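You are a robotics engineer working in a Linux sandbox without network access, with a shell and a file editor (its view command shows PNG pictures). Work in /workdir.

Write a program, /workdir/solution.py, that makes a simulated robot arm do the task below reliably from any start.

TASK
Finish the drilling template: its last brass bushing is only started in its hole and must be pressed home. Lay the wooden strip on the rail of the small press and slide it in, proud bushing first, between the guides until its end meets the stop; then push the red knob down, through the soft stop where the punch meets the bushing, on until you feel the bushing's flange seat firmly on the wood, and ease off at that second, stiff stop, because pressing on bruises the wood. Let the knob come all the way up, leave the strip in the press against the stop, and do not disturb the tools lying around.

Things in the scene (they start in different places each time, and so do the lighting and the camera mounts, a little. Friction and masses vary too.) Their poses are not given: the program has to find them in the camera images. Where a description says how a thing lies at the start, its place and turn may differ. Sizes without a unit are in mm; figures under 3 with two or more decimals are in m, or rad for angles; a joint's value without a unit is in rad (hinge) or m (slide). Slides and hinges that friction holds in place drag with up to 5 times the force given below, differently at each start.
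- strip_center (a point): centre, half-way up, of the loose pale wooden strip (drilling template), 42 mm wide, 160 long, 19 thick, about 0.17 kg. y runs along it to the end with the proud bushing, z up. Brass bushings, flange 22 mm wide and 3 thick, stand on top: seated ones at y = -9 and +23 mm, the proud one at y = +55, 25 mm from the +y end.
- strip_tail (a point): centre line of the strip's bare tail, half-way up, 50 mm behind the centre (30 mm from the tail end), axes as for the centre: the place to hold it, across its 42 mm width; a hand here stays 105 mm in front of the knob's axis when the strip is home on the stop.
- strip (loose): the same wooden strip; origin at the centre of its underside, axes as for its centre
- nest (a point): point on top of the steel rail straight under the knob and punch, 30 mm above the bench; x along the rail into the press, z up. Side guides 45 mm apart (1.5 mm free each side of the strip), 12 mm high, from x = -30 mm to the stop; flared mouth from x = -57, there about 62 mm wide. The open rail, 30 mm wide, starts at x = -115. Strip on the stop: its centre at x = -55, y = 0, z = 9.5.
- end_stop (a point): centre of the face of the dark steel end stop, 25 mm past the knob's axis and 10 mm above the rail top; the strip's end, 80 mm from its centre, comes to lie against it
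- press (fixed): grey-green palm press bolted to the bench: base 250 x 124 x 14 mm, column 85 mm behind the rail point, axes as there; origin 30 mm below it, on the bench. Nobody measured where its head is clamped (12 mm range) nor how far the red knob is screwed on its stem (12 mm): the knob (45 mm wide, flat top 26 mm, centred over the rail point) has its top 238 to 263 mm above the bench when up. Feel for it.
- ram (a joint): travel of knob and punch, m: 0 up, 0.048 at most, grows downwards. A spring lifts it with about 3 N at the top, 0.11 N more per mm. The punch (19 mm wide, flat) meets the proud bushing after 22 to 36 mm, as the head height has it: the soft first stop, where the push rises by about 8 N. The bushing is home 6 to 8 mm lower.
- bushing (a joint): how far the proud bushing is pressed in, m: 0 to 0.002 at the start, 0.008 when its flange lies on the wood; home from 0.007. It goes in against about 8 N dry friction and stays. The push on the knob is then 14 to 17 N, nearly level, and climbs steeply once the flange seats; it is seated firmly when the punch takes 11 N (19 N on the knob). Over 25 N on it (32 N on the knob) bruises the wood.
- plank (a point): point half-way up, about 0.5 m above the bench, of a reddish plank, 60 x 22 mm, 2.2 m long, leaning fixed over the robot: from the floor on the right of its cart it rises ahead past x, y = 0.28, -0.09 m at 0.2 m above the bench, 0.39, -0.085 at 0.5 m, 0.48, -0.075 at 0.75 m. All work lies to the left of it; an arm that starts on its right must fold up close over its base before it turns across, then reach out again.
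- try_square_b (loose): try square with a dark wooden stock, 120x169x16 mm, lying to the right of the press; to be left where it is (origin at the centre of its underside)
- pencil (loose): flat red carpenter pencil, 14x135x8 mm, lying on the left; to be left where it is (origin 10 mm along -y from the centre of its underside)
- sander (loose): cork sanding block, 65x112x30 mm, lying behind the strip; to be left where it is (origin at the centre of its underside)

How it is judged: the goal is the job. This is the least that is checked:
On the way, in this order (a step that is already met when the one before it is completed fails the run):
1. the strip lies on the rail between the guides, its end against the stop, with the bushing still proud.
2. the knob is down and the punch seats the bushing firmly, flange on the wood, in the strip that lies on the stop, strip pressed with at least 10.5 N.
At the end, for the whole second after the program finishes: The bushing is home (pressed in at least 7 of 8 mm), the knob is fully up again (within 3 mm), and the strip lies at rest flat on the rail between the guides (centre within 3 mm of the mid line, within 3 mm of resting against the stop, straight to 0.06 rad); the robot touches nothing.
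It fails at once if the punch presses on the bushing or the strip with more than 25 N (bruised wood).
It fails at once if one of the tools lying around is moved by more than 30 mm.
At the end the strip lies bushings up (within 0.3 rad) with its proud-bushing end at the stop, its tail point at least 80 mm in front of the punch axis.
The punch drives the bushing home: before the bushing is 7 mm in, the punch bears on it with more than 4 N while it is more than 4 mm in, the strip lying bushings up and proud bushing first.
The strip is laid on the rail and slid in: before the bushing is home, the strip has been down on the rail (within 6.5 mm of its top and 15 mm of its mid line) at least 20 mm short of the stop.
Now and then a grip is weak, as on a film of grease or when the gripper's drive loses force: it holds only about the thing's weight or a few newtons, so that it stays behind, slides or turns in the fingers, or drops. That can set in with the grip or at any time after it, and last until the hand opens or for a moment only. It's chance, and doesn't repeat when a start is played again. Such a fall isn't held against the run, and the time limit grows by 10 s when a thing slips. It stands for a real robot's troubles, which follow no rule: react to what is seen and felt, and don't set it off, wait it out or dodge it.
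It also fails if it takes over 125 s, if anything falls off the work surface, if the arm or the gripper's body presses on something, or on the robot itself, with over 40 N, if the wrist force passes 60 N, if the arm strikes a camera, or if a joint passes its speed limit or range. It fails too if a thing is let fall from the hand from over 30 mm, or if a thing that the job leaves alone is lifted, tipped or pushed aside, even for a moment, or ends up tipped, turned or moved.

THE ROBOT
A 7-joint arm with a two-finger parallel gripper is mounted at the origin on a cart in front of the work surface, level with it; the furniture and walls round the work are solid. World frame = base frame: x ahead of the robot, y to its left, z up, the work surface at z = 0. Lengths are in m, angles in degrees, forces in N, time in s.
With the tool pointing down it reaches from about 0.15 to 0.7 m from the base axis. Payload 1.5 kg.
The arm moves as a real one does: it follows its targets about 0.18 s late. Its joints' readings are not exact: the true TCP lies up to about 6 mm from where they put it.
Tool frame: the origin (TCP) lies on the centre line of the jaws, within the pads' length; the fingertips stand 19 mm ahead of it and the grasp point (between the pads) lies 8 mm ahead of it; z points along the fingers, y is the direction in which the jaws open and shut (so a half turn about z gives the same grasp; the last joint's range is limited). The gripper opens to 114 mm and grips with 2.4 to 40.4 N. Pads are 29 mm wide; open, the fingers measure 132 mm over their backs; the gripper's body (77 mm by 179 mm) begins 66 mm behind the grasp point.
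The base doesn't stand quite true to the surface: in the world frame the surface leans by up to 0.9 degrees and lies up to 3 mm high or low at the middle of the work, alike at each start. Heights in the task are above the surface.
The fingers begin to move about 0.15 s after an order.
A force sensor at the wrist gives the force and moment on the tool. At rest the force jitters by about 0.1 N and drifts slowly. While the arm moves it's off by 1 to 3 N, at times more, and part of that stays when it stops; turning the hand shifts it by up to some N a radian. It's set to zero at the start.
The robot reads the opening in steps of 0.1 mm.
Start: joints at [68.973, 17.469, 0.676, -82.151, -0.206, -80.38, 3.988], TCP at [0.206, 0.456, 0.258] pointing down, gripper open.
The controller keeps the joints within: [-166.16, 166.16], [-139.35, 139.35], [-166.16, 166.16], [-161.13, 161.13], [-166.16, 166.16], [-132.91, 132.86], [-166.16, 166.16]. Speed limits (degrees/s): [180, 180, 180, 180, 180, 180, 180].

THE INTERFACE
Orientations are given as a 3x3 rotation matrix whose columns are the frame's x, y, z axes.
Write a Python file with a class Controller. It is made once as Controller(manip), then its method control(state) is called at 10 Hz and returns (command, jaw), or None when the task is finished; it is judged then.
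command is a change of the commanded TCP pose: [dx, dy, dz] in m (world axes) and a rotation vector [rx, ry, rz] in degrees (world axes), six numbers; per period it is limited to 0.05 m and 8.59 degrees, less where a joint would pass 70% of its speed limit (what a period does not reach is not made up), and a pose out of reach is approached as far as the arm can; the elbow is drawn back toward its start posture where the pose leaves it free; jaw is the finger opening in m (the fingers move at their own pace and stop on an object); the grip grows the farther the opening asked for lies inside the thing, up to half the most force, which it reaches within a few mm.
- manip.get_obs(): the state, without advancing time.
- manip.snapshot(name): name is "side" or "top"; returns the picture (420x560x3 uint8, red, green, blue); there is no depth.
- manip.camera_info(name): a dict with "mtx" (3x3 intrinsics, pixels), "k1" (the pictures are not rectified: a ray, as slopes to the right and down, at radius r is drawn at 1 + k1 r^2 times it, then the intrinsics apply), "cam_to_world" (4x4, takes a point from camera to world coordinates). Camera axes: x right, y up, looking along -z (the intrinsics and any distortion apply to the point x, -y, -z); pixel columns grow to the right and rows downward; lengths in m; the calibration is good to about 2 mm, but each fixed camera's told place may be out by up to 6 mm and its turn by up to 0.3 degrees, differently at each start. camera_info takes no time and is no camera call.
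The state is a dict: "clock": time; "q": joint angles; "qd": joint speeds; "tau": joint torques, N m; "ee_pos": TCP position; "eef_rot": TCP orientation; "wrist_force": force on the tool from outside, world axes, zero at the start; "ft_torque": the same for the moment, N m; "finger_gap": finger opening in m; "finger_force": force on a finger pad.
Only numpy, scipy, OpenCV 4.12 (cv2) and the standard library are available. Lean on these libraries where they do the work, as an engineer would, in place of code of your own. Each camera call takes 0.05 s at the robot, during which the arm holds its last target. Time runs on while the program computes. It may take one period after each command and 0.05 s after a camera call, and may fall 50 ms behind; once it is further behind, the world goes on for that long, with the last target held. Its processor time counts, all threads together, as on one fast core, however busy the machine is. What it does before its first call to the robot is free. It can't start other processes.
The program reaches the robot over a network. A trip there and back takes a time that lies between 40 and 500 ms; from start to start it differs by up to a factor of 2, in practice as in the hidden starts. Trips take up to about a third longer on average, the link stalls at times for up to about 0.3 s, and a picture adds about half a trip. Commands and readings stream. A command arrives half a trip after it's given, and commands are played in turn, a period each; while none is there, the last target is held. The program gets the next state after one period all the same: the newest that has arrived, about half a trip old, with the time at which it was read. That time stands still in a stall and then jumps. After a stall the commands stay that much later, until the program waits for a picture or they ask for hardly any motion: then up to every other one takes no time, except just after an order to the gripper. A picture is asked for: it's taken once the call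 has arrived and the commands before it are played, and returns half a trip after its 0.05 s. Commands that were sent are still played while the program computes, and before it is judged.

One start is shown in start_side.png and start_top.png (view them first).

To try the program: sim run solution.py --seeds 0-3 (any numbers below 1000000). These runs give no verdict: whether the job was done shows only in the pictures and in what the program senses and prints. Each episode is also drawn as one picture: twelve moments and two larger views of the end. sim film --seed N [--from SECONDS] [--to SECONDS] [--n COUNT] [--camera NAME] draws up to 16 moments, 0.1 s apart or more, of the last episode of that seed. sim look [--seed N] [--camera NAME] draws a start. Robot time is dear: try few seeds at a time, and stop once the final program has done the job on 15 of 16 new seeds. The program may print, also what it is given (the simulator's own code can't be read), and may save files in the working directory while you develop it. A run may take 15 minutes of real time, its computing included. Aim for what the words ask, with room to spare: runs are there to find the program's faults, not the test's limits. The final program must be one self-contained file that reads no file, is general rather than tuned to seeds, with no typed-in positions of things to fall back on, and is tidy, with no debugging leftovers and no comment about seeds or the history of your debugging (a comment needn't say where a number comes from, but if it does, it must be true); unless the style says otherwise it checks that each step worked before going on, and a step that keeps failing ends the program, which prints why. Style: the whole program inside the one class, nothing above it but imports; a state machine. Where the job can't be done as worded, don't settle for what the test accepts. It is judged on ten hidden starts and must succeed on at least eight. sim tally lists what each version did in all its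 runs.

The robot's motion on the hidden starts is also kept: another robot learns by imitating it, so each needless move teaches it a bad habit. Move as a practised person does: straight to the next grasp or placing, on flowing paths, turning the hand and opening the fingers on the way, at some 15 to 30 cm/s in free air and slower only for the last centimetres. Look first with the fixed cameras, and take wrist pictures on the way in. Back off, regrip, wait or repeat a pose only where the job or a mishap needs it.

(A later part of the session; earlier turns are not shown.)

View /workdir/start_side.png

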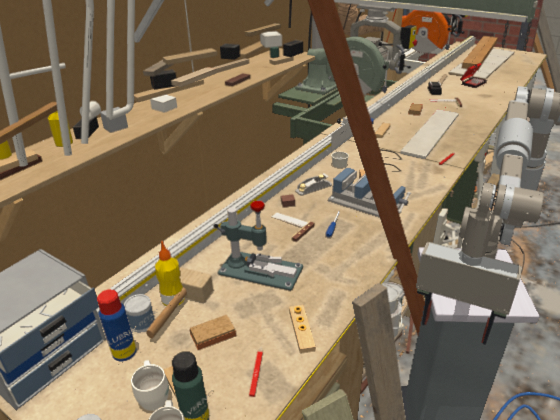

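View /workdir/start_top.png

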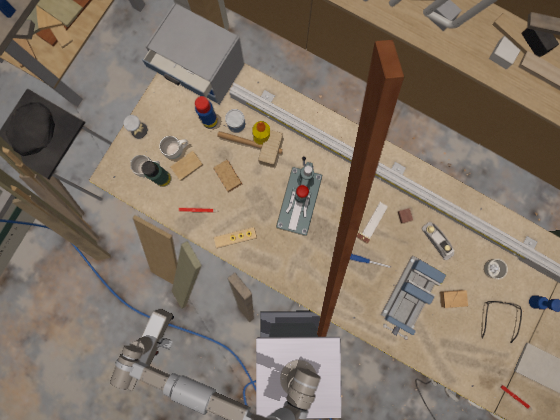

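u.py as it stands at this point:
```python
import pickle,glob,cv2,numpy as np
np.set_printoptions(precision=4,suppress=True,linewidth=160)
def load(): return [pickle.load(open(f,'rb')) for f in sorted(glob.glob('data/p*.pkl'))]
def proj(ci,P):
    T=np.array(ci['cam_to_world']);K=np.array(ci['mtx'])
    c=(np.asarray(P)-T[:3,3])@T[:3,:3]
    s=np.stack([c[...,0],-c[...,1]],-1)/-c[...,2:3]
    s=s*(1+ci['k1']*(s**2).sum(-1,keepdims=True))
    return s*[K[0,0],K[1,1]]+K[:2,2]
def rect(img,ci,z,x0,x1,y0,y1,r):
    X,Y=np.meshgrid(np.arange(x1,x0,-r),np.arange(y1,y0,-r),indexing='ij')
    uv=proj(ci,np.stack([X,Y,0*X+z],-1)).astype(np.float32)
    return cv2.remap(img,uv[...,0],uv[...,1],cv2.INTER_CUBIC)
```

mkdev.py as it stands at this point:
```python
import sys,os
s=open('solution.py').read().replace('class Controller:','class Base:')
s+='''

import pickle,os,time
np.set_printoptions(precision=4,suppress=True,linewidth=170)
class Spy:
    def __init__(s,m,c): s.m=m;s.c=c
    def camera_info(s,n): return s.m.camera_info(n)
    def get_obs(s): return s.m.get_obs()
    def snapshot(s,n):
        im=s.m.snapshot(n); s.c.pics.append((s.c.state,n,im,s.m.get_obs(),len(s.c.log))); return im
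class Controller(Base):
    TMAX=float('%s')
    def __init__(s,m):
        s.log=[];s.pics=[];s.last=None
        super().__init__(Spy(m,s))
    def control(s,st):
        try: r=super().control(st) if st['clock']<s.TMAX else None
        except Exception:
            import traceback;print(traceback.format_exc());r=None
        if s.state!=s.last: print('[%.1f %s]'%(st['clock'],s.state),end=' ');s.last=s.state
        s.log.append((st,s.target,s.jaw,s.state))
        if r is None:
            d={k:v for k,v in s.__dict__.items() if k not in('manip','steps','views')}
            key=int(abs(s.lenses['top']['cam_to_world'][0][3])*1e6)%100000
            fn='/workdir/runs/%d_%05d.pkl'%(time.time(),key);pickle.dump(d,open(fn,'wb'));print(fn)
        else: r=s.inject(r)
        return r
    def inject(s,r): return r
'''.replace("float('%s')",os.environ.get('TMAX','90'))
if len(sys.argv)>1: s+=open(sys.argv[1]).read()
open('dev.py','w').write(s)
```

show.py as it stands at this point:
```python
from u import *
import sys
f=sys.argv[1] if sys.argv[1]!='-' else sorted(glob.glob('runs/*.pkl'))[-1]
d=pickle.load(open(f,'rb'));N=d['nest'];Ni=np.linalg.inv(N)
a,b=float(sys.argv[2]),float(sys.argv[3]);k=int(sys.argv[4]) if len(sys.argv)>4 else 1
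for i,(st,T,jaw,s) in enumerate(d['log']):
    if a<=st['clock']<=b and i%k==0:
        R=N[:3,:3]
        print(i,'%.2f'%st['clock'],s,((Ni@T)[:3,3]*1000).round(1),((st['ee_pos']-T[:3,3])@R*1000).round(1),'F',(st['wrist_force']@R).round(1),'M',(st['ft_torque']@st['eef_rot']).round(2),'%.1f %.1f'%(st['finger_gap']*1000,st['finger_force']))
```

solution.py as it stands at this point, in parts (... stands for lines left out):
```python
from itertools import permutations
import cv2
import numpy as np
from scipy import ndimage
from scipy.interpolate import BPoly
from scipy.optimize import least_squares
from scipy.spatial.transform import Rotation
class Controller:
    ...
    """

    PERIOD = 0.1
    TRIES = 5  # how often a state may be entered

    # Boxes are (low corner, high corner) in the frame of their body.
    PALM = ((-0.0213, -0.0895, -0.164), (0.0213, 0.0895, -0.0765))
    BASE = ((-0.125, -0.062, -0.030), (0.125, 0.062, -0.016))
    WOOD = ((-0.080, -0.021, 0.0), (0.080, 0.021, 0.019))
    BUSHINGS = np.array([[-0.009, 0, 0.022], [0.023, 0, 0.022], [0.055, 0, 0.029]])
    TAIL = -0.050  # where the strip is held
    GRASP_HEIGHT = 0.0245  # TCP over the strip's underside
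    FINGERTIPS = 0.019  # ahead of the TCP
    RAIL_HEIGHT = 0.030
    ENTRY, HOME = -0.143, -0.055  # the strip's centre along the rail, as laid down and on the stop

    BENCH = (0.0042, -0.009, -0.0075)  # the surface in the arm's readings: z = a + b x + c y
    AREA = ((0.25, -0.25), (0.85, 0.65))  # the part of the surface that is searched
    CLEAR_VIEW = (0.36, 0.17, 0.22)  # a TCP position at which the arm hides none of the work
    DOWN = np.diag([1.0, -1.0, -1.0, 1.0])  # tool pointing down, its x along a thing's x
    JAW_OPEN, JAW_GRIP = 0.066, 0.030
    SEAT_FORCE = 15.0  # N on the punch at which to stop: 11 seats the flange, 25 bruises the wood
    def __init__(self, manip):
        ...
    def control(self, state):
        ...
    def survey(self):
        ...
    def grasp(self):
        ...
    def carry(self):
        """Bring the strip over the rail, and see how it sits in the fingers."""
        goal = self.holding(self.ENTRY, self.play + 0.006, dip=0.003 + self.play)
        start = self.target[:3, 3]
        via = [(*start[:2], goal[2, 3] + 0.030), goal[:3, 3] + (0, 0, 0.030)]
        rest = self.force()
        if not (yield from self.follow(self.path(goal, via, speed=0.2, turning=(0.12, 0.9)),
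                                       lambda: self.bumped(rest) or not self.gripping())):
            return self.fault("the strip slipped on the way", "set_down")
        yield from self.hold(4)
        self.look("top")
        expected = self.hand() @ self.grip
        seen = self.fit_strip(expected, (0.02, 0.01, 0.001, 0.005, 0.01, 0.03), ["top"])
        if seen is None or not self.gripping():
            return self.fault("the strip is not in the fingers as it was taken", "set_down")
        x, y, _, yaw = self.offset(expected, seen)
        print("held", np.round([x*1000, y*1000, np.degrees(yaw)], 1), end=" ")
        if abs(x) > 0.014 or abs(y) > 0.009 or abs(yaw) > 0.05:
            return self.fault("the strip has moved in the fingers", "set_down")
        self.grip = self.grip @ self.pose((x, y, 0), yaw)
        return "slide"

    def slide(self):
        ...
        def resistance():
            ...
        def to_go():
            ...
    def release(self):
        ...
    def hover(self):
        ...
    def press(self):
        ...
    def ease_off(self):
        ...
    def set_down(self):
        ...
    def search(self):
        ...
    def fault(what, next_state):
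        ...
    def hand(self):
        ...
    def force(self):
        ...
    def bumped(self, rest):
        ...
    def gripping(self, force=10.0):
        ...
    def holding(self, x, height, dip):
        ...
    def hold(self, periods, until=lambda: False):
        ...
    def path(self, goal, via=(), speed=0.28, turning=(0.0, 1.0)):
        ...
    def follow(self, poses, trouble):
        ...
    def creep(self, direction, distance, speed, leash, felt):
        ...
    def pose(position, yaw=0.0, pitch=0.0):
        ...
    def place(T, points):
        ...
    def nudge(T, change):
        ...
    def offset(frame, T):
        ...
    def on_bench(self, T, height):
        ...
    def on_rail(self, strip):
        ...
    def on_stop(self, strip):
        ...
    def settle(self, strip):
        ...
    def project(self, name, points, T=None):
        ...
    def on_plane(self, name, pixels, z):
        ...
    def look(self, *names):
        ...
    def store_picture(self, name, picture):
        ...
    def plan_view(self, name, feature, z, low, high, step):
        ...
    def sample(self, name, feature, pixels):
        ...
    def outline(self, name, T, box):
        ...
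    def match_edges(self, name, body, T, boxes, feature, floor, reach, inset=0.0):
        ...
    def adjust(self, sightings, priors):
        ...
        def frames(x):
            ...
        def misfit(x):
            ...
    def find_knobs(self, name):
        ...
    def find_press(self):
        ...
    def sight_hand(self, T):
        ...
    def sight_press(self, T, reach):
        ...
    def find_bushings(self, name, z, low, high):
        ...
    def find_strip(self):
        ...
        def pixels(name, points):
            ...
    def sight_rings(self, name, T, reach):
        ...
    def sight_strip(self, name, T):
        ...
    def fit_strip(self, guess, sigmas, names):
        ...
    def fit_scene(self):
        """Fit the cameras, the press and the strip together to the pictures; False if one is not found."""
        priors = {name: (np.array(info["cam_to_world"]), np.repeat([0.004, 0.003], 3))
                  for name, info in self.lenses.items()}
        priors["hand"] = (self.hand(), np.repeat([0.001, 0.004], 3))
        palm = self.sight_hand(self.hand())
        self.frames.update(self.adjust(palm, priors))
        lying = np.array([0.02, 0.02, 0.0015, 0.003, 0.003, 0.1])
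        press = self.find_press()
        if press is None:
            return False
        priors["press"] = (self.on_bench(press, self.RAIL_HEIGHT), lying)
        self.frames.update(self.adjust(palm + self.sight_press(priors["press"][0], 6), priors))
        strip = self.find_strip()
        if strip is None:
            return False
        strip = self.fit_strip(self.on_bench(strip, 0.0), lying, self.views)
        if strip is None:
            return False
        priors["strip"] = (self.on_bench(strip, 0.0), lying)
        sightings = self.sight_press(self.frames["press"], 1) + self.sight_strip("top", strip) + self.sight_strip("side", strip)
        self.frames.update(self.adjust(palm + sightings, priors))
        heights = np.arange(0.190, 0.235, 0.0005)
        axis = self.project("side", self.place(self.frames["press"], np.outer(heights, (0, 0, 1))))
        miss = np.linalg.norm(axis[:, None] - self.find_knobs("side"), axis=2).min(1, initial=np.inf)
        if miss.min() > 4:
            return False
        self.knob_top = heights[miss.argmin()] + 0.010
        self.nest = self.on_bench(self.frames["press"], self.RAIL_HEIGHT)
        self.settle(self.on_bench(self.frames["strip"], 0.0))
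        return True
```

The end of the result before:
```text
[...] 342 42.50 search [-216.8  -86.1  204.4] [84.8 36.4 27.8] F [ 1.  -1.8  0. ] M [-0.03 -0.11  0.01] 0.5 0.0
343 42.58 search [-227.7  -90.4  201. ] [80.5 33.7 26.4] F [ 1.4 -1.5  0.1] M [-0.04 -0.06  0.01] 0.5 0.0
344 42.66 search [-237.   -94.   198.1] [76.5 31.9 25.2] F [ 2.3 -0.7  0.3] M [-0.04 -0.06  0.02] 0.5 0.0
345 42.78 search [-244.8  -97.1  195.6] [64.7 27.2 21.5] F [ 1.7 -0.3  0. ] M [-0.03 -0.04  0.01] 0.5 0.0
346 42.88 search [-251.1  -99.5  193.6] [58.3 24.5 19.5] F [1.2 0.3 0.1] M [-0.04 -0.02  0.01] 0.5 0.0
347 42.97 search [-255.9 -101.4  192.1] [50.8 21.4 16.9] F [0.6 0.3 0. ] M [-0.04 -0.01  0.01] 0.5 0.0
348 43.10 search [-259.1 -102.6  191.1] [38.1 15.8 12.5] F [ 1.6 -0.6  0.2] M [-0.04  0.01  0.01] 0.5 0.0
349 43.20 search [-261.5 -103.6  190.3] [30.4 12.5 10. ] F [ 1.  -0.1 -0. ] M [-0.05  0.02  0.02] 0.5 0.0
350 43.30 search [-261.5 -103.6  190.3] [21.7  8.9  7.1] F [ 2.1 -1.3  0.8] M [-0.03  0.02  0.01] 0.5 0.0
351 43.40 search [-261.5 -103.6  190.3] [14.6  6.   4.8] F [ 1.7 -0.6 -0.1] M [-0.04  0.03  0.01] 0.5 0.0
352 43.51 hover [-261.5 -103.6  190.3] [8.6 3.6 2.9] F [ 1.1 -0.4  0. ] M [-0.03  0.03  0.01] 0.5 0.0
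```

```bash
cd /workdir; cat > ov.py <<'E'
from u import *
import sys,solution,itertools
f=sys.argv[1] if sys.argv[1]!='-' else sorted(glob.glob('runs/*.pkl'))[-1]
d=pickle.load(open(f,'rb'));C=solution.Controller;N=d['nest'];ims=[]
for k in map(int,sys.argv[2:]):
    s,n,im,st,i=d['pics'][k]
    ci=dict(d['lenses'][n]);ci['cam_to_world']=d['frames'][n]
    c=proj(ci,N[:3,3]-N[:3,0]*.04).round().astype(int);w=45 if n=='side' else 36;F=900/(2*w)
    a=cv2.resize(im[c[1]-w:c[1]+w,c[0]-w:c[0]+w,::-1],(900,900),interpolation=cv2.INTER_CUBIC).copy()
    px=lambda T,P:((proj(ci,C.place(T,P))-c+w+.5)*F-.5).round().astype(int)
    def box(T,b,col):
        for z in (b[0][2],b[1][2]):cv2.polylines(a,[px(T,[(b[i][0],b[j][1],z) for i,j in((0,0),(0,1),(1,1),(1,0))])],1,col,1)
    box(N,C.BASE,(0,255,0));box(N,((-.115,-.015,0),(.025,.015,0)),(255,0,0))
    if k>1:
      T=N@C.pose((-.055,0,0));box(T,C.WOOD,(0,0,255))
      for p in px(T,C.BUSHINGS):cv2.circle(a,p,3,(255,255,255),-1)
    ims.append(a)
cv2.imwrite('pics/a.png',np.vstack([np.hstack(ims[i:i+2]) for i in range(0,len(ims),2)]))
E
python3 ov.py - 0 1 4 5
```

View /workdir/pics/a.png

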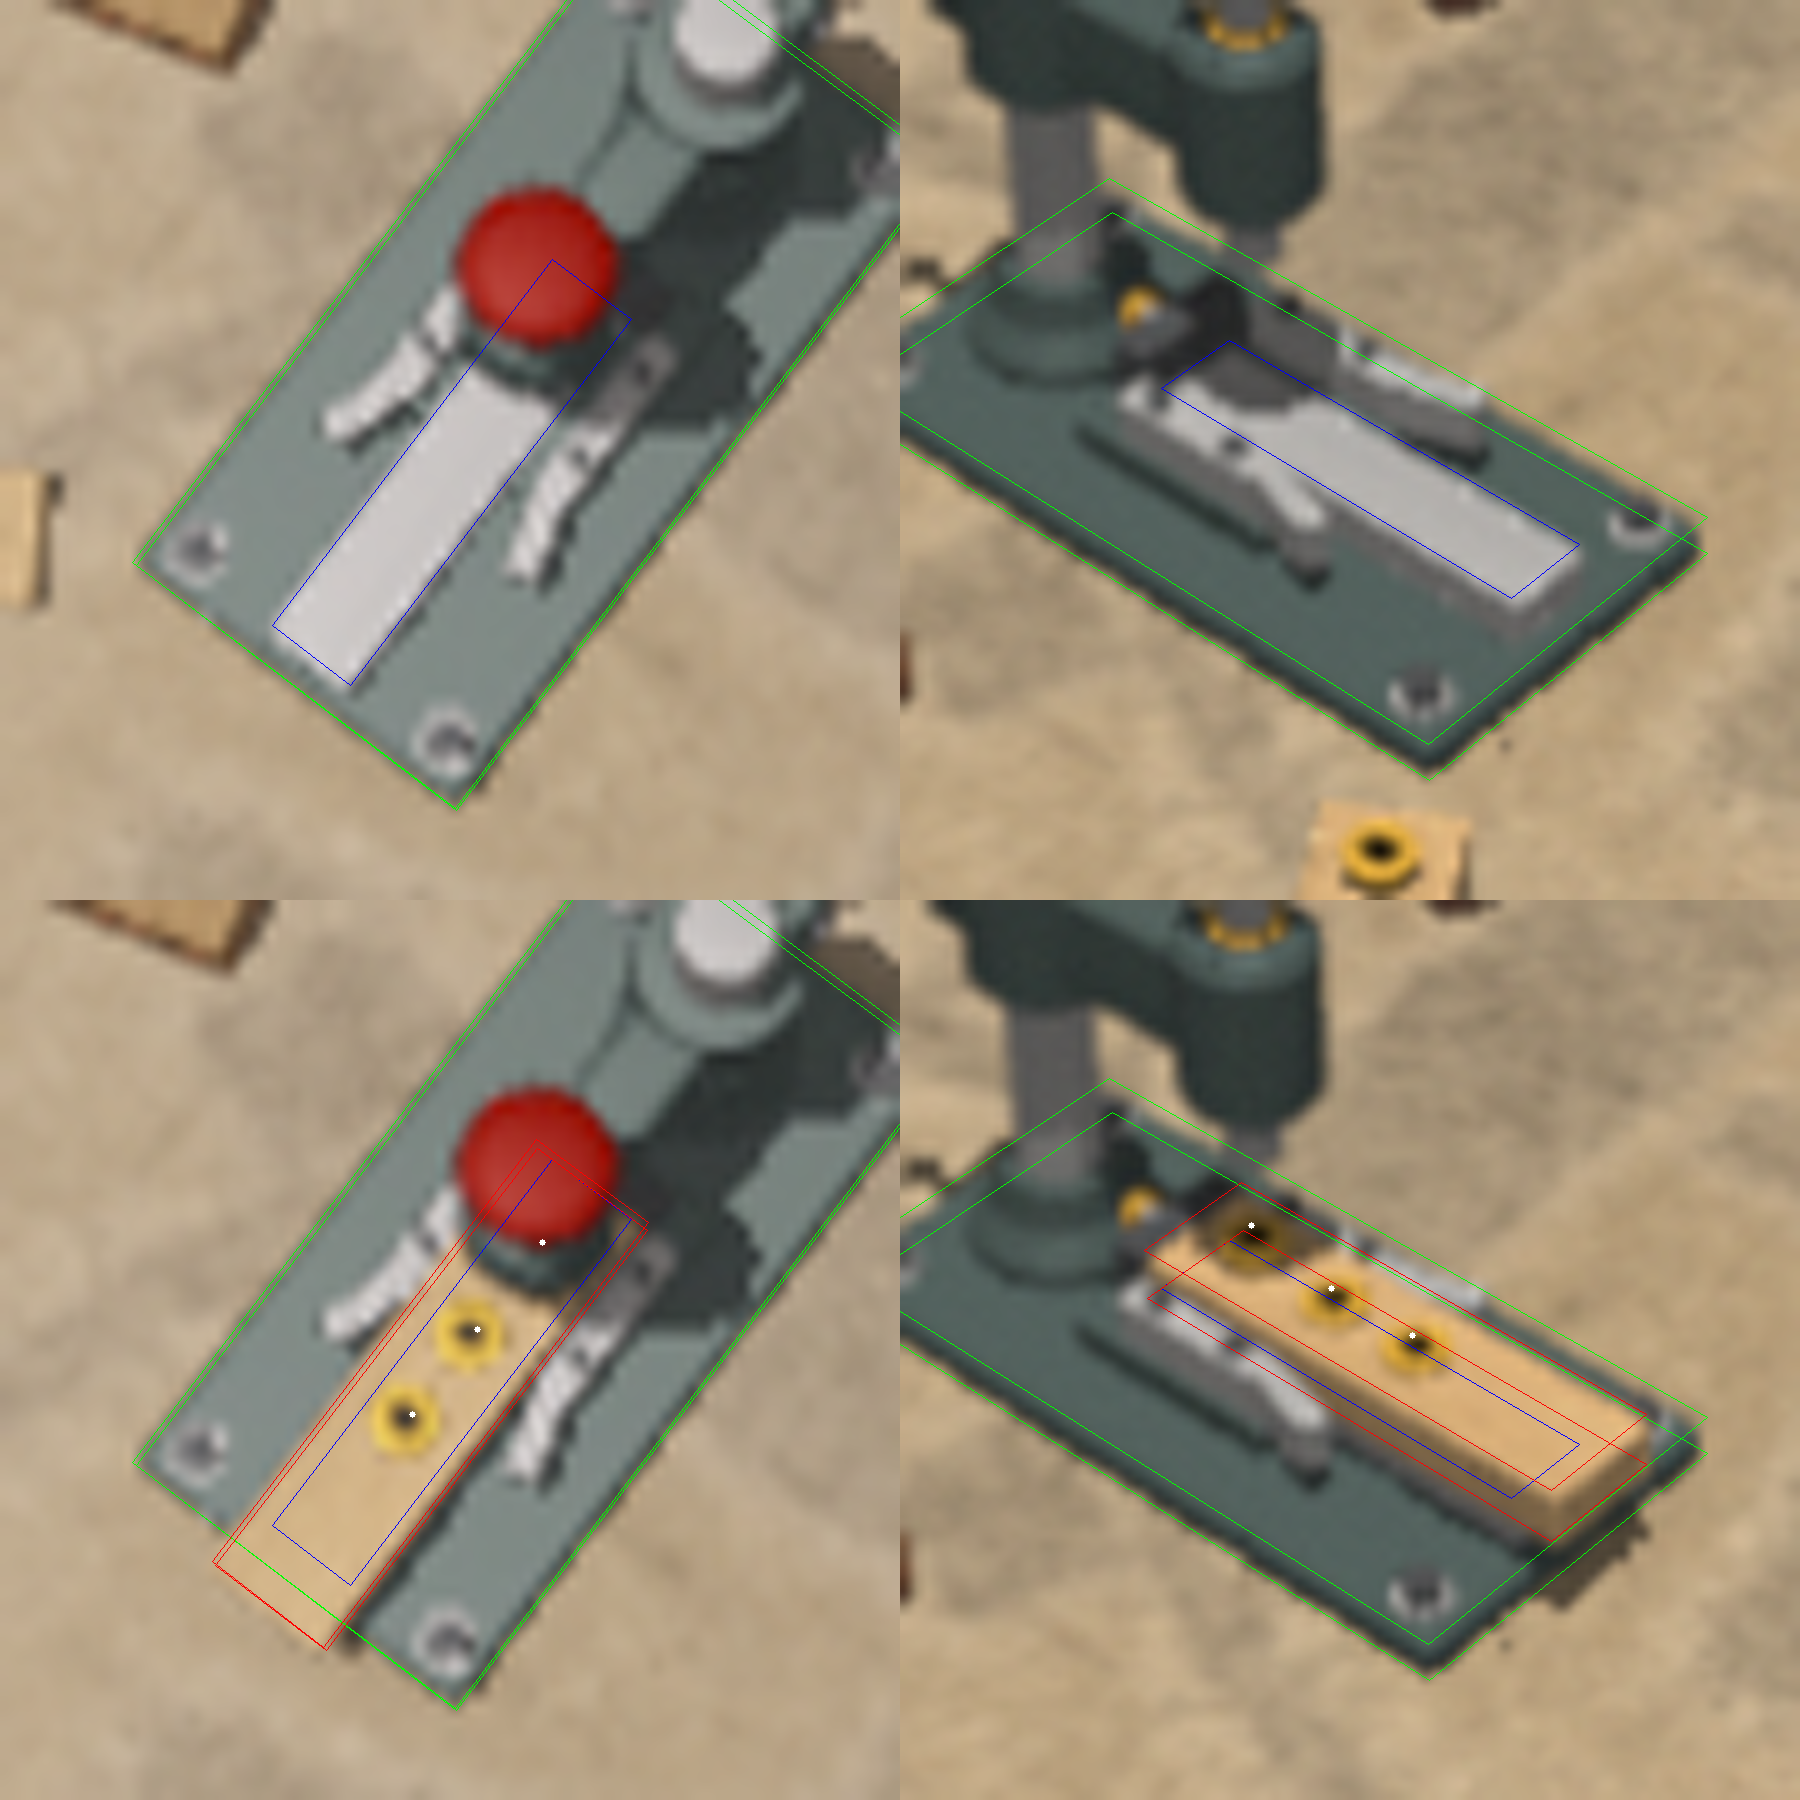

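```bash
cd /workdir; python3 - <<'E'
s=open('solution.py').read()
s=s.replace("BASE = ((-0.125, -0.062, -0.030), (0.125, 0.062, -0.016))","BASE = ((-0.123, -0.062, -0.030), (0.127, 0.062, -0.016))")
s=s.replace("lying = np.array([0.02, 0.02, 0.0015, 0.003, 0.003, 0.1])","lying = np.array([0.02, 0.02, 0.0004, 0.002, 0.002, 0.1])")
s=s.replace("(0.02, 0.01, 0.001, 0.005, 0.01, 0.03)","(0.02, 0.01, 0.001, 0.005, 0.01, 0.003)")
s=s.replace("GRASP_HEIGHT = 0.0245","GRASP_HEIGHT = 0.025")
open('solution.py','w').write(s)
E
TMAX=40 python3 mkdev.py; sim run dev.py --seeds 0; python3 show.py - 14 40 | cut -c1-110
```

```text
seed 0: ran (27.03 s, 0.23 s of it while the program computed)
  peaks (forces smoothed over 0.04 s; joint_speed as a share of its limit): {'wrist_N': 12.73, 'joint_speed': 0.43}
  printed:
    [0.0 survey] [0.5 grasp] [5.7 carry] held [ 2.6  0.3 -0. ] [8.1 slide] stop 0.2 4.2 [11.9 release] [12.2 hover] home [-55.6   1.9  -0.1  20.9] [14.7 press] [23.5 ease_off] [25.4 None] /workdir/runs/1799215513_40768.pkl
seed 0 drawn, picture: /workdir/pics/film_18_0.png
1 run
127 14.10 hover [  0.7  -0.2 253.3] [-54.1   0.6  18.1] F [ 0.4 -0.3  2.1] M [-0.01 -0.11  0.  ] 0.5 0.0
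128 14.18 hover [  2.3  -0.1 248.9] [-45.2  -0.2  23.7] F [ 0.4 -0.5  0.8] M [-0.06 -0.13  0.01] 0.5 0.0
129 14.29 hover [  2.8  -0.  245.9] [-30.1  -0.5  24.5] F [ 1.1 -0.   0.7] M [-0.02 -0.12  0.01] 0.5 0.0
130 14.39 hover [  2.8   0.  244.4] [-18.6  -1.3  21.9] F [ 1.6 -0.7  0.3] M [-0.03 -0.12  0.02] 0.5 0.0
131 14.47 hover [  2.8   0.  244.4] [-10.9  -2.6  18.3] F [ 2.4 -0.9  0.9] M [-0.07 -0.06  0.01] 0.5 0.0
132 14.57 hover [  2.8   0.  244.4] [-5.5 -1.7 13.2] F [ 1.6 -0.7  0.4] M [-0.02 -0.14  0.  ] 0.5 0.0
133 14.70 press [  2.8  -0.  242.4] [-0.9  0.2 10.9] F [ 1.4 -0.5  0.2] M [-0.03 -0.12  0.01] 0.5 0.0
134 15.24 press [  2.8   0.  238.6] [ 0.3 -0.   6.2] F [ 1.3 -0.4  0.3] M [-0.03 -0.13  0.01] 0.5 0.0
135 15.34 press [  2.8   0.  234.8] [ 0.3 -0.1  9.8] F [ 1.1 -0.8  0.2] M [-0.04 -0.14  0.01] 0.5 0.0
136 15.44 press [  2.8   0.  231.1] [ 0.3 -0.1 13.5] F [ 1.1 -0.8  0.4] M [-0.03 -0.13  0.01] 0.5 0.0
137 15.55 press [  2.8  -0.  227.3] [ 0.3 -0.1 16.9] F [ 1.4 -1.   0.1] M [-0.03 -0.14  0.  ] 0.5 0.0
138 15.64 press [  2.8   0.  223.6] [ 0.5 -0.2 19.3] F [ 1.9 -0.6  0.4] M [-0.02 -0.11  0.01] 0.5 0.0
139 15.72 press [  2.8   0.  219.9] [ 0.4 -0.2 20.7] F [ 1.6 -0.3  0.6] M [-0.01 -0.13  0.02] 0.5 0.0
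140 15.85 press [  2.8   0.  217.4] [ 0.2 -0.  19.1] F [ 0.8 -0.8  2.7] M [-0.06 -0.18  0.01] 0.5 1.1
141 15.90 press [  2.8  -0.  216.4] [ 0.2  0.  19.4] F [ 0.1 -1.2  4.8] M [-0.18 -0.2   0.01] 0.5 2.1
142 16.04 press [  2.8  -0.  216.4] [ 0.2  0.  14.7] F [ 0.6 -1.7  4.9] M [-0.2 -0.2 -0. ] 0.5 2.2
143 16.14 press [  2.8  -0.  216.4] [ 0.2  0.  10.7] F [ 0.3 -1.4  5. ] M [-0.25 -0.17 -0.01] 0.5 2.4
144 16.23 press [  2.8  -0.  216.4] [0.2 0.  7.1] F [ 0.1 -1.7  5.1] M [-0.25 -0.16 -0.  ] 0.5 2.6
145 16.34 press [  2.8   0.  216.2] [0.2 0.  4. ] F [ 0.4 -1.9  5.4] M [-0.25 -0.15 -0.01] 0.5 2.7
146 16.40 press [  2.8  -0.  215.2] [0.2 0.  3.9] F [-0.2 -2.3  5.6] M [-0.25 -0.16 -0.01] 0.5 2.7
147 16.53 press [  2.8   0.  214.2] [0.2 0.  3.6] F [-0.2 -1.8  5.8] M [-0.25 -0.18 -0.  ] 0.5 2.7
148 16.64 press [  2.8   0.  213.5] [0.2 0.  4. ] F [-0.2 -1.6  5.7] M [-0.25 -0.17 -0.  ] 0.5 2.7
149 16.73 press [  2.8   0.  213.4] [0.2 0.  4. ] F [-0.2 -1.5  5.8] M [-0.25 -0.18 -0.  ] 0.5 2.7
150 16.82 press [  2.8   0.  213.3] [0.2 0.  4. ] F [-0.  -1.5  5.7] M [-0.26 -0.17  0.  ] 0.5 2.7
151 16.92 press [  2.8   0.  212.8] [0.2 0.  4. ] F [-0.1 -1.8  5.8] M [-0.26 -0.18  0.01] 0.5 2.8
152 17.03 press [  2.8   0.  211.9] [0.2 0.  4. ] F [-0.1 -1.9  6.3] M [-0.27 -0.17 -0.01] 0.5 2.8
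153 17.12 press [  2.8   0.  211.2] [0.2 0.  4. ] F [-0.1 -1.8  6.3] M [-0.27 -0.18 -0.01] 0.5 2.9
154 17.24 press [  2.8   0.  210.8] [0.2 0.  4. ] F [-0.1 -1.7  6.1] M [-0.26 -0.17 -0.01] 0.5 2.9
155 17.33 press [  2.8   0.  210.6] [0.2 0.  4. ] F [-0.2 -1.8  5.9] M [-0.27 -0.17  0.  ] 0.5 2.9
156 17.43 press [  2.8   0.  210.2] [0.2 0.  4. ] F [-0.1 -2.   5.8] M [-0.29 -0.19 -0.  ] 0.5 2.9
157 17.54 press [  2.8   0.  209.5] [0.2 0.  4. ] F [-0.1 -1.9  6.2] M [-0.28 -0.18  0.01] 0.5 3.0
158 17.62 press [  2.8   0.  209. ] [0.2 0.  4. ] F [-0.3 -1.9  5.8] M [-0.28 -0.18 -0.01] 0.5 3.0
159 17.72 press [  2.8   0.  208.5] [0.2 0.  4. ] F [-1.  -1.9  5.9] M [-0.29 -0.18 -0.  ] 0.5 3.0
160 17.81 press [  2.8   0.  208.2] [0.2 0.  4. ] F [-0.5 -1.9  6.1] M [-0.29 -0.18 -0.01] 0.5 3.0
161 17.94 press [  2.8   0.  207.7] [0.2 0.  4. ] F [-0.4 -2.   6.4] M [-0.29 -0.2   0.01] 0.5 3.0
162 18.02 press [  2.8   0.  207.3] [0.2 0.  4. ] F [-0.2 -1.8  6.6] M [-0.29 -0.18 -0.01] 0.5 3.1
163 18.14 press [  2.8   0.  206.7] [0.2 0.  4. ] F [-0.3 -2.1  6.7] M [-0.28 -0.18 -0.01] 0.5 3.1
164 18.23 press [  2.8   0.  206.3] [0.2 0.  4. ] F [-0.1 -2.3  6.5] M [-0.3  -0.18  0.01] 0.5 3.1
165 18.33 press [  2.8   0.  205.9] [0.2 0.  4. ] F [ 0.  -2.1  6.6] M [-0.31 -0.17 -0.01] 0.5 3.1
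166 18.38 press [  2.8   0.  205.7] [0.2 0.  4. ] F [-0.4 -1.9  6.8] M [-0.3  -0.17 -0.01] 0.5 3.2
167 18.54 press [  2.8   0.  205. ] [0.2 0.  4. ] F [-0.3 -2.   6.9] M [-0.31 -0.18 -0.  ] 0.5 3.2
168 18.64 press [  2.8   0.  204.6] [0.2 0.  4. ] F [-0.6 -2.3  6.9] M [-0.31 -0.18 -0.01] 0.5 3.2
169 18.74 press [  2.8   0.  204.2] [0.2 0.  4. ] F [-0.4 -2.2  6.9] M [-0.31 -0.2  -0.01] 0.5 3.2
170 18.82 press [  2.8   0.  203.9] [0.2 0.  4. ] F [-0.7 -1.8  6.8] M [-0.31 -0.19 -0.01] 0.5 3.3
171 18.95 press [  2.8   0.  203.4] [0.2 0.  4. ] F [-0.3 -1.9  6.7] M [-0.31 -0.18  0.  ] 0.5 3.3
172 19.05 press [  2.8   0.  203. ] [0.2 0.  4. ] F [-0.  -2.1  6.9] M [-0.32 -0.19 -0.01] 0.5 3.3
173 19.11 press [  2.8   0.  202.7] [0.2 0.  4. ] F [-0.1 -2.3  7. ] M [-0.32 -0.18 -0.02] 0.5 3.3
174 19.25 press [  2.8   0.  202.1] [0.2 0.  4. ] F [-0.6 -2.   7. ] M [-0.32 -0.19 -0.01] 0.5 3.3
175 19.32 press [  2.8   0.  201.8] [0.2 0.  4. ] F [-0.4 -2.1  6.8] M [-0.33 -0.2  -0.01] 0.5 3.4
176 19.43 press [  2.8   0.  201.6] [0.2 0.1 4. ] F [-0.8 -2.2  8.1] M [-0.35 -0.2  -0.01] 0.5 3.9
177 19.53 press [  2.8   0.  201.6] [0.2 0.1 4. ] F [-0.9 -2.6  8.6] M [-0.42 -0.2  -0.02] 0.5 4.3
178 19.62 press [  2.8   0.  201.6] [0.2 0.1 4. ] F [-1.  -2.5  9.4] M [-0.45 -0.21 -0.02] 0.5 4.6
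179 19.73 press [  2.8   0.  201.6] [0.2 0.1 4. ] F [-1.3 -3.  10.9] M [-0.51 -0.22 -0.01] 0.5 5.2
180 19.84 press [  2.8   0.  201.6] [0.2 0.1 4. ] F [-1.6 -3.  11.4] M [-0.56 -0.24 -0.02] 0.5 5.6
181 19.93 press [  2.8   0.  201.6] [0.2 0.1 3.9] F [-1.6 -3.3 12. ] M [-0.59 -0.24 -0.03] 0.5 5.8
182 20.02 press [  2.8   0.  201.6] [0.2 0.1 3.9] F [-1.9 -3.4 12.3] M [-0.61 -0.24 -0.02] 0.5 6.0
183 20.11 press [  2.8   0.  201.6] [0.2 0.1 3.9] F [-1.5 -3.5 12.3] M [-0.61 -0.26 -0.02] 0.5 6.0
184 20.25 press [  2.8   0.  201.6] [0.2 0.1 3.9] F [-1.9 -3.4 12.3] M [-0.62 -0.24 -0.02] 0.5 6.0
185 20.34 press [  2.8   0.  201.6] [0.2 0.1 3.9] F [-1.6 -3.5 12.4] M [-0.62 -0.26 -0.03] 0.5 6.0
186 20.43 press [  2.8   0.  201.6] [0.2 0.1 3.9] F [-1.6 -3.5 12.3] M [-0.62 -0.25 -0.02] 0.5 6.0
187 20.51 press [  2.8   0.  201.6] [0.2 0.1 3.9] F [-1.8 -3.3 12.2] M [-0.62 -0.24 -0.02] 0.5 6.0
188 20.58 press [  2.8   0.  201.6] [0.2 0.1 3.9] F [-2.  -3.3 12.3] M [-0.61 -0.25 -0.03] 0.5 6.0
189 20.74 press [  2.8   0.  201.6] [0.2 0.1 3.9] F [-1.9 -3.6 12. ] M [-0.6  -0.25 -0.02] 0.5 6.0
190 20.84 press [  2.8   0.  201.6] [0.2 0.1 3.9] F [-1.6 -3.5 12.2] M [-0.63 -0.24 -0.03] 0.5 5.9
191 20.94 press [  2.8   0.  201.6] [0.2 0.1 3.9] F [-1.6 -3.5 12.2] M [-0.61 -0.25 -0.02] 0.5 5.9
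192 21.05 press [  2.8   0.  201.6] [0.2 0.1 3.9] F [-1.8 -3.4 12.2] M [-0.61 -0.24 -0.02] 0.5 5.9
193 21.08 press [  2.8   0.  201.6] [0.2 0.1 3.9] F [-1.7 -3.5 12. ] M [-0.6  -0.25 -0.02] 0.5 5.9
194 21.24 press [  2.8   0.  201.6] [0.2 0.1 3.9] F [-1.8 -3.5 12. ] M [-0.61 -0.24 -0.03] 0.5 5.9
195 21.33 press [  2.8   0.  201.6] [0.2 0.1 3.9] F [-1.4 -3.2 12. ] M [-0.6  -0.26 -0.02] 0.5 5.9
196 21.43 press [  2.8   0.  201.6] [0.2 0.1 3.9] F [-1.7 -3.2 12. ] M [-0.61 -0.25 -0.02] 0.5 5.9
197 21.52 press [  2.8   0.  201.6] [0.2 0.1 3.9] F [-1.8 -3.1 12. ] M [-0.61 -0.25 -0.02] 0.5 5.9
198 21.63 press [  2.8   0.  201.6] [0.2 0.1 3.9] F [-1.7 -3.4 11.9] M [-0.6  -0.24 -0.02] 0.5 5.9
199 21.75 press [  2.8   0.  201.6] [0.2 0.1 3.9] F [-2.1 -3.1 11.8] M [-0.6  -0.25 -0.02] 0.5 5.8
200 21.84 press [  2.8   0.  201.6] [0.2 0.1 3.9] F [-1.7 -3.3 12. ] M [-0.61 -0.25 -0.03] 0.5 5.8
201 21.95 press [  2.8   0.  201.6] [0.2 0.1 3.9] F [-1.8 -3.5 11.9] M [-0.61 -0.25 -0.02] 0.5 5.8
202 22.04 press [  2.8   0.  201.6] [0.2 0.1 3.9] F [-1.8 -3.4 11.9] M [-0.61 -0.25 -0.02] 0.5 5.8
203 22.14 press [  2.8   0.  201.6] [0.2 0.1 3.9] F [-1.7 -3.2 12.1] M [-0.6  -0.25 -0.02] 0.5 5.8
204 22.15 press [  2.8   0.  201.6] [0.2 0.1 3.9] F [-2.1 -3.4 11.8] M [-0.6  -0.25 -0.03] 0.5 5.8
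205 22.15 press [  2.8   0.  201.6] [0.2 0.1 3.9] F [-2.1 -3.4 11.8] M [-0.6  -0.25 -0.03] 0.5 5.8
206 22.44 press [  2.8   0.  201.6] [0.2 0.1 3.9] F [-1.7 -3.2 11.8] M [-0.6  -0.25 -0.02] 0.5 5.8
207 22.53 press [  2.8   0.  201.6] [0.2 0.1 3.9] F [-1.7 -3.2 11.8] M [-0.59 -0.25 -0.03] 0.5 5.8
208 22.64 press [  2.8   0.  201.6] [0.2 0.1 3.9] F [-1.8 -3.3 11.9] M [-0.6  -0.25 -0.02] 0.5 5.8
209 22.74 press [  2.8   0.  201.6] [0.2 0.1 3.9] F [-1.6 -3.4 12. ] M [-0.59 -0.25 -0.02] 0.5 5.8
210 22.83 press [  2.8   0.  201.6] [0.2 0.1 4. ] F [-1.7 -3.1 12.1] M [-0.59 -0.24 -0.03] 0.5 5.8
211 22.92 press [  2.8   0.  201.6] [0.2 0.1 4. ] F [-1.7 -3.3 11.8] M [-0.59 -0.26 -0.01] 0.5 5.8
212 23.02 press [  2.8   0.  201.6] [0.2 0.1 3.9] F [-1.7 -3.3 12. ] M [-0.61 -0.24 -0.02] 0.5 5.8
213 23.15 press [  2.8   0.  201.6] [0.2 0.1 3.9] F [-1.8 -3.2 11.7] M [-0.59 -0.25 -0.02] 0.5 5.8
214 23.24 press [  2.8   0.  201.6] [0.2 0.1 4. ] F [-1.7 -3.5 11.8] M [-0.6  -0.25 -0.02] 0.5 5.8
215 23.33 press [  2.8   0.  201.6] [0.2 0.1 3.9] F [-1.8 -3.2 11.8] M [-0.61 -0.24 -0.02] 0.5 5.7
216 23.45 press [  2.8   0.  201.6] [0.2 0.1 4. ] F [-1.8 -3.4 11.7] M [-0.6  -0.25 -0.02] 0.5 5.7
217 23.53 ease_off [  2.8  -0.  204. ] [0.2 0.2 1.5] F [-1.9 -3.2 11.7] M [-0.6  -0.26 -0.02] 0.5 5.7
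218 23.62 ease_off [  2.8  -0.  210.3] [ 0.2  0.2 -4.8] F [-1.9 -3.4 11.7] M [-0.6  -0.25 -0.02] 0.5 5.7
219 23.71 ease_off [  2.8  -0.1 218.2] [  0.2   0.2 -12.7] F [-1.8 -3.3 11.6] M [-0.6  -0.24 -0.02] 0.5 5.7
220 23.81 ease_off [  2.8  -0.1 226.1] [  0.2   0.2 -20.5] F [-1.9 -3.3 11.8] M [-0.59 -0.24 -0.02] 0.5 5.7
221 23.94 ease_off [  2.8  -0.1 234. ] [  0.2   0.3 -28.4] F [-1.5 -3.  12. ] M [-0.59 -0.24 -0.03] 0.5 5.7
222 24.03 ease_off [  2.8  -0.1 241.8] [  0.2   0.3 -36.3] F [-1.3 -3.3 11.5] M [-0.53 -0.19 -0.02] 0.5 5.7
223 24.06 ease_off [  2.8  -0.2 249.5] [  0.2   0.3 -44. ] F [-0.9 -2.7 10.9] M [-0.44 -0.1  -0.  ] 0.5 5.5
224 24.06 ease_off [  2.8  -0.2 255.8] [  0.2   0.3 -50.3] F [-0.9 -2.7 10.9] M [-0.44 -0.1  -0.  ] 0.5 5.5
225 24.32 ease_off [  2.8  -0.2 260.4] [  0.1   0.2 -46.4] F [ 1.4 -0.7  4.9] M [-0.01  0.12  0.01] 0.5 2.2
226 24.44 ease_off [  2.8  -0.2 263.2] [  0.2   0.2 -41.4] F [ 1.2 -1.1  3.8] M [0.03 0.06 0.01] 0.5 1.8
227 24.50 ease_off [  2.8  -0.2 264.4] [  0.2   0.2 -38.7] F [ 1.9 -1.   3.1] M [0.02 0.09 0.  ] 0.5 1.6
228 24.62 ease_off [  2.8  -0.2 264.4] [  0.2   0.2 -29.9] F [ 2.3 -0.1  2.5] M [0.02 0.12 0.02] 0.5 1.0
229 24.73 ease_off [  2.8  -0.2 264.4] [ -1.6  -0.7 -23.4] F [-0.4 -1.9 -0.2] M [-0.08 -0.19  0.01] 0.5 0.0
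230 24.78 ease_off [  2.8  -0.2 264.4] [ -1.4   0.2 -19.1] F [ 0.7 -0.9  0.4] M [-0.02 -0.12  0.  ] 0.5 0.0
231 24.94 ease_off [  2.8  -0.2 264.4] [-0.8  0.3 -8.3] F [ 1.1 -0.1 -0.2] M [-0.03 -0.13  0.01] 0.5 0.0
232 25.04 ease_off [  2.8  -0.2 264.4] [-0.3  0.  -4. ] F [ 1.6 -0.9 -0.1] M [-0.04 -0.13  0.01] 0.5 0.0
233 25.12 ease_off [  2.8  -0.2 264.4] [-0.2  0.  -2. ] F [ 1.2 -0.7  0.2] M [-0.02 -0.13  0.01] 0.5 0.0
234 25.21 ease_off [  2.8  -0.2 264.4] [-0.2  0.1 -1. ] F [ 1.3 -0.5  0.5] M [-0.02 -0.15  0.  ] 0.5 0.0
235 25.32 ease_off [  2.8  -0.2 264.4] [-0.2  0.1 -0.4] F [ 0.9 -0.5  0.2] M [-0.03 -0.14  0.  ] 0.5 0.0
236 25.45 None [  2.8  -0.2 264.4] [-0.1  0.1 -0.2] F [ 1.2 -0.5  0.1] M [-0.03 -0.14  0.01] 0.5 0.0
```

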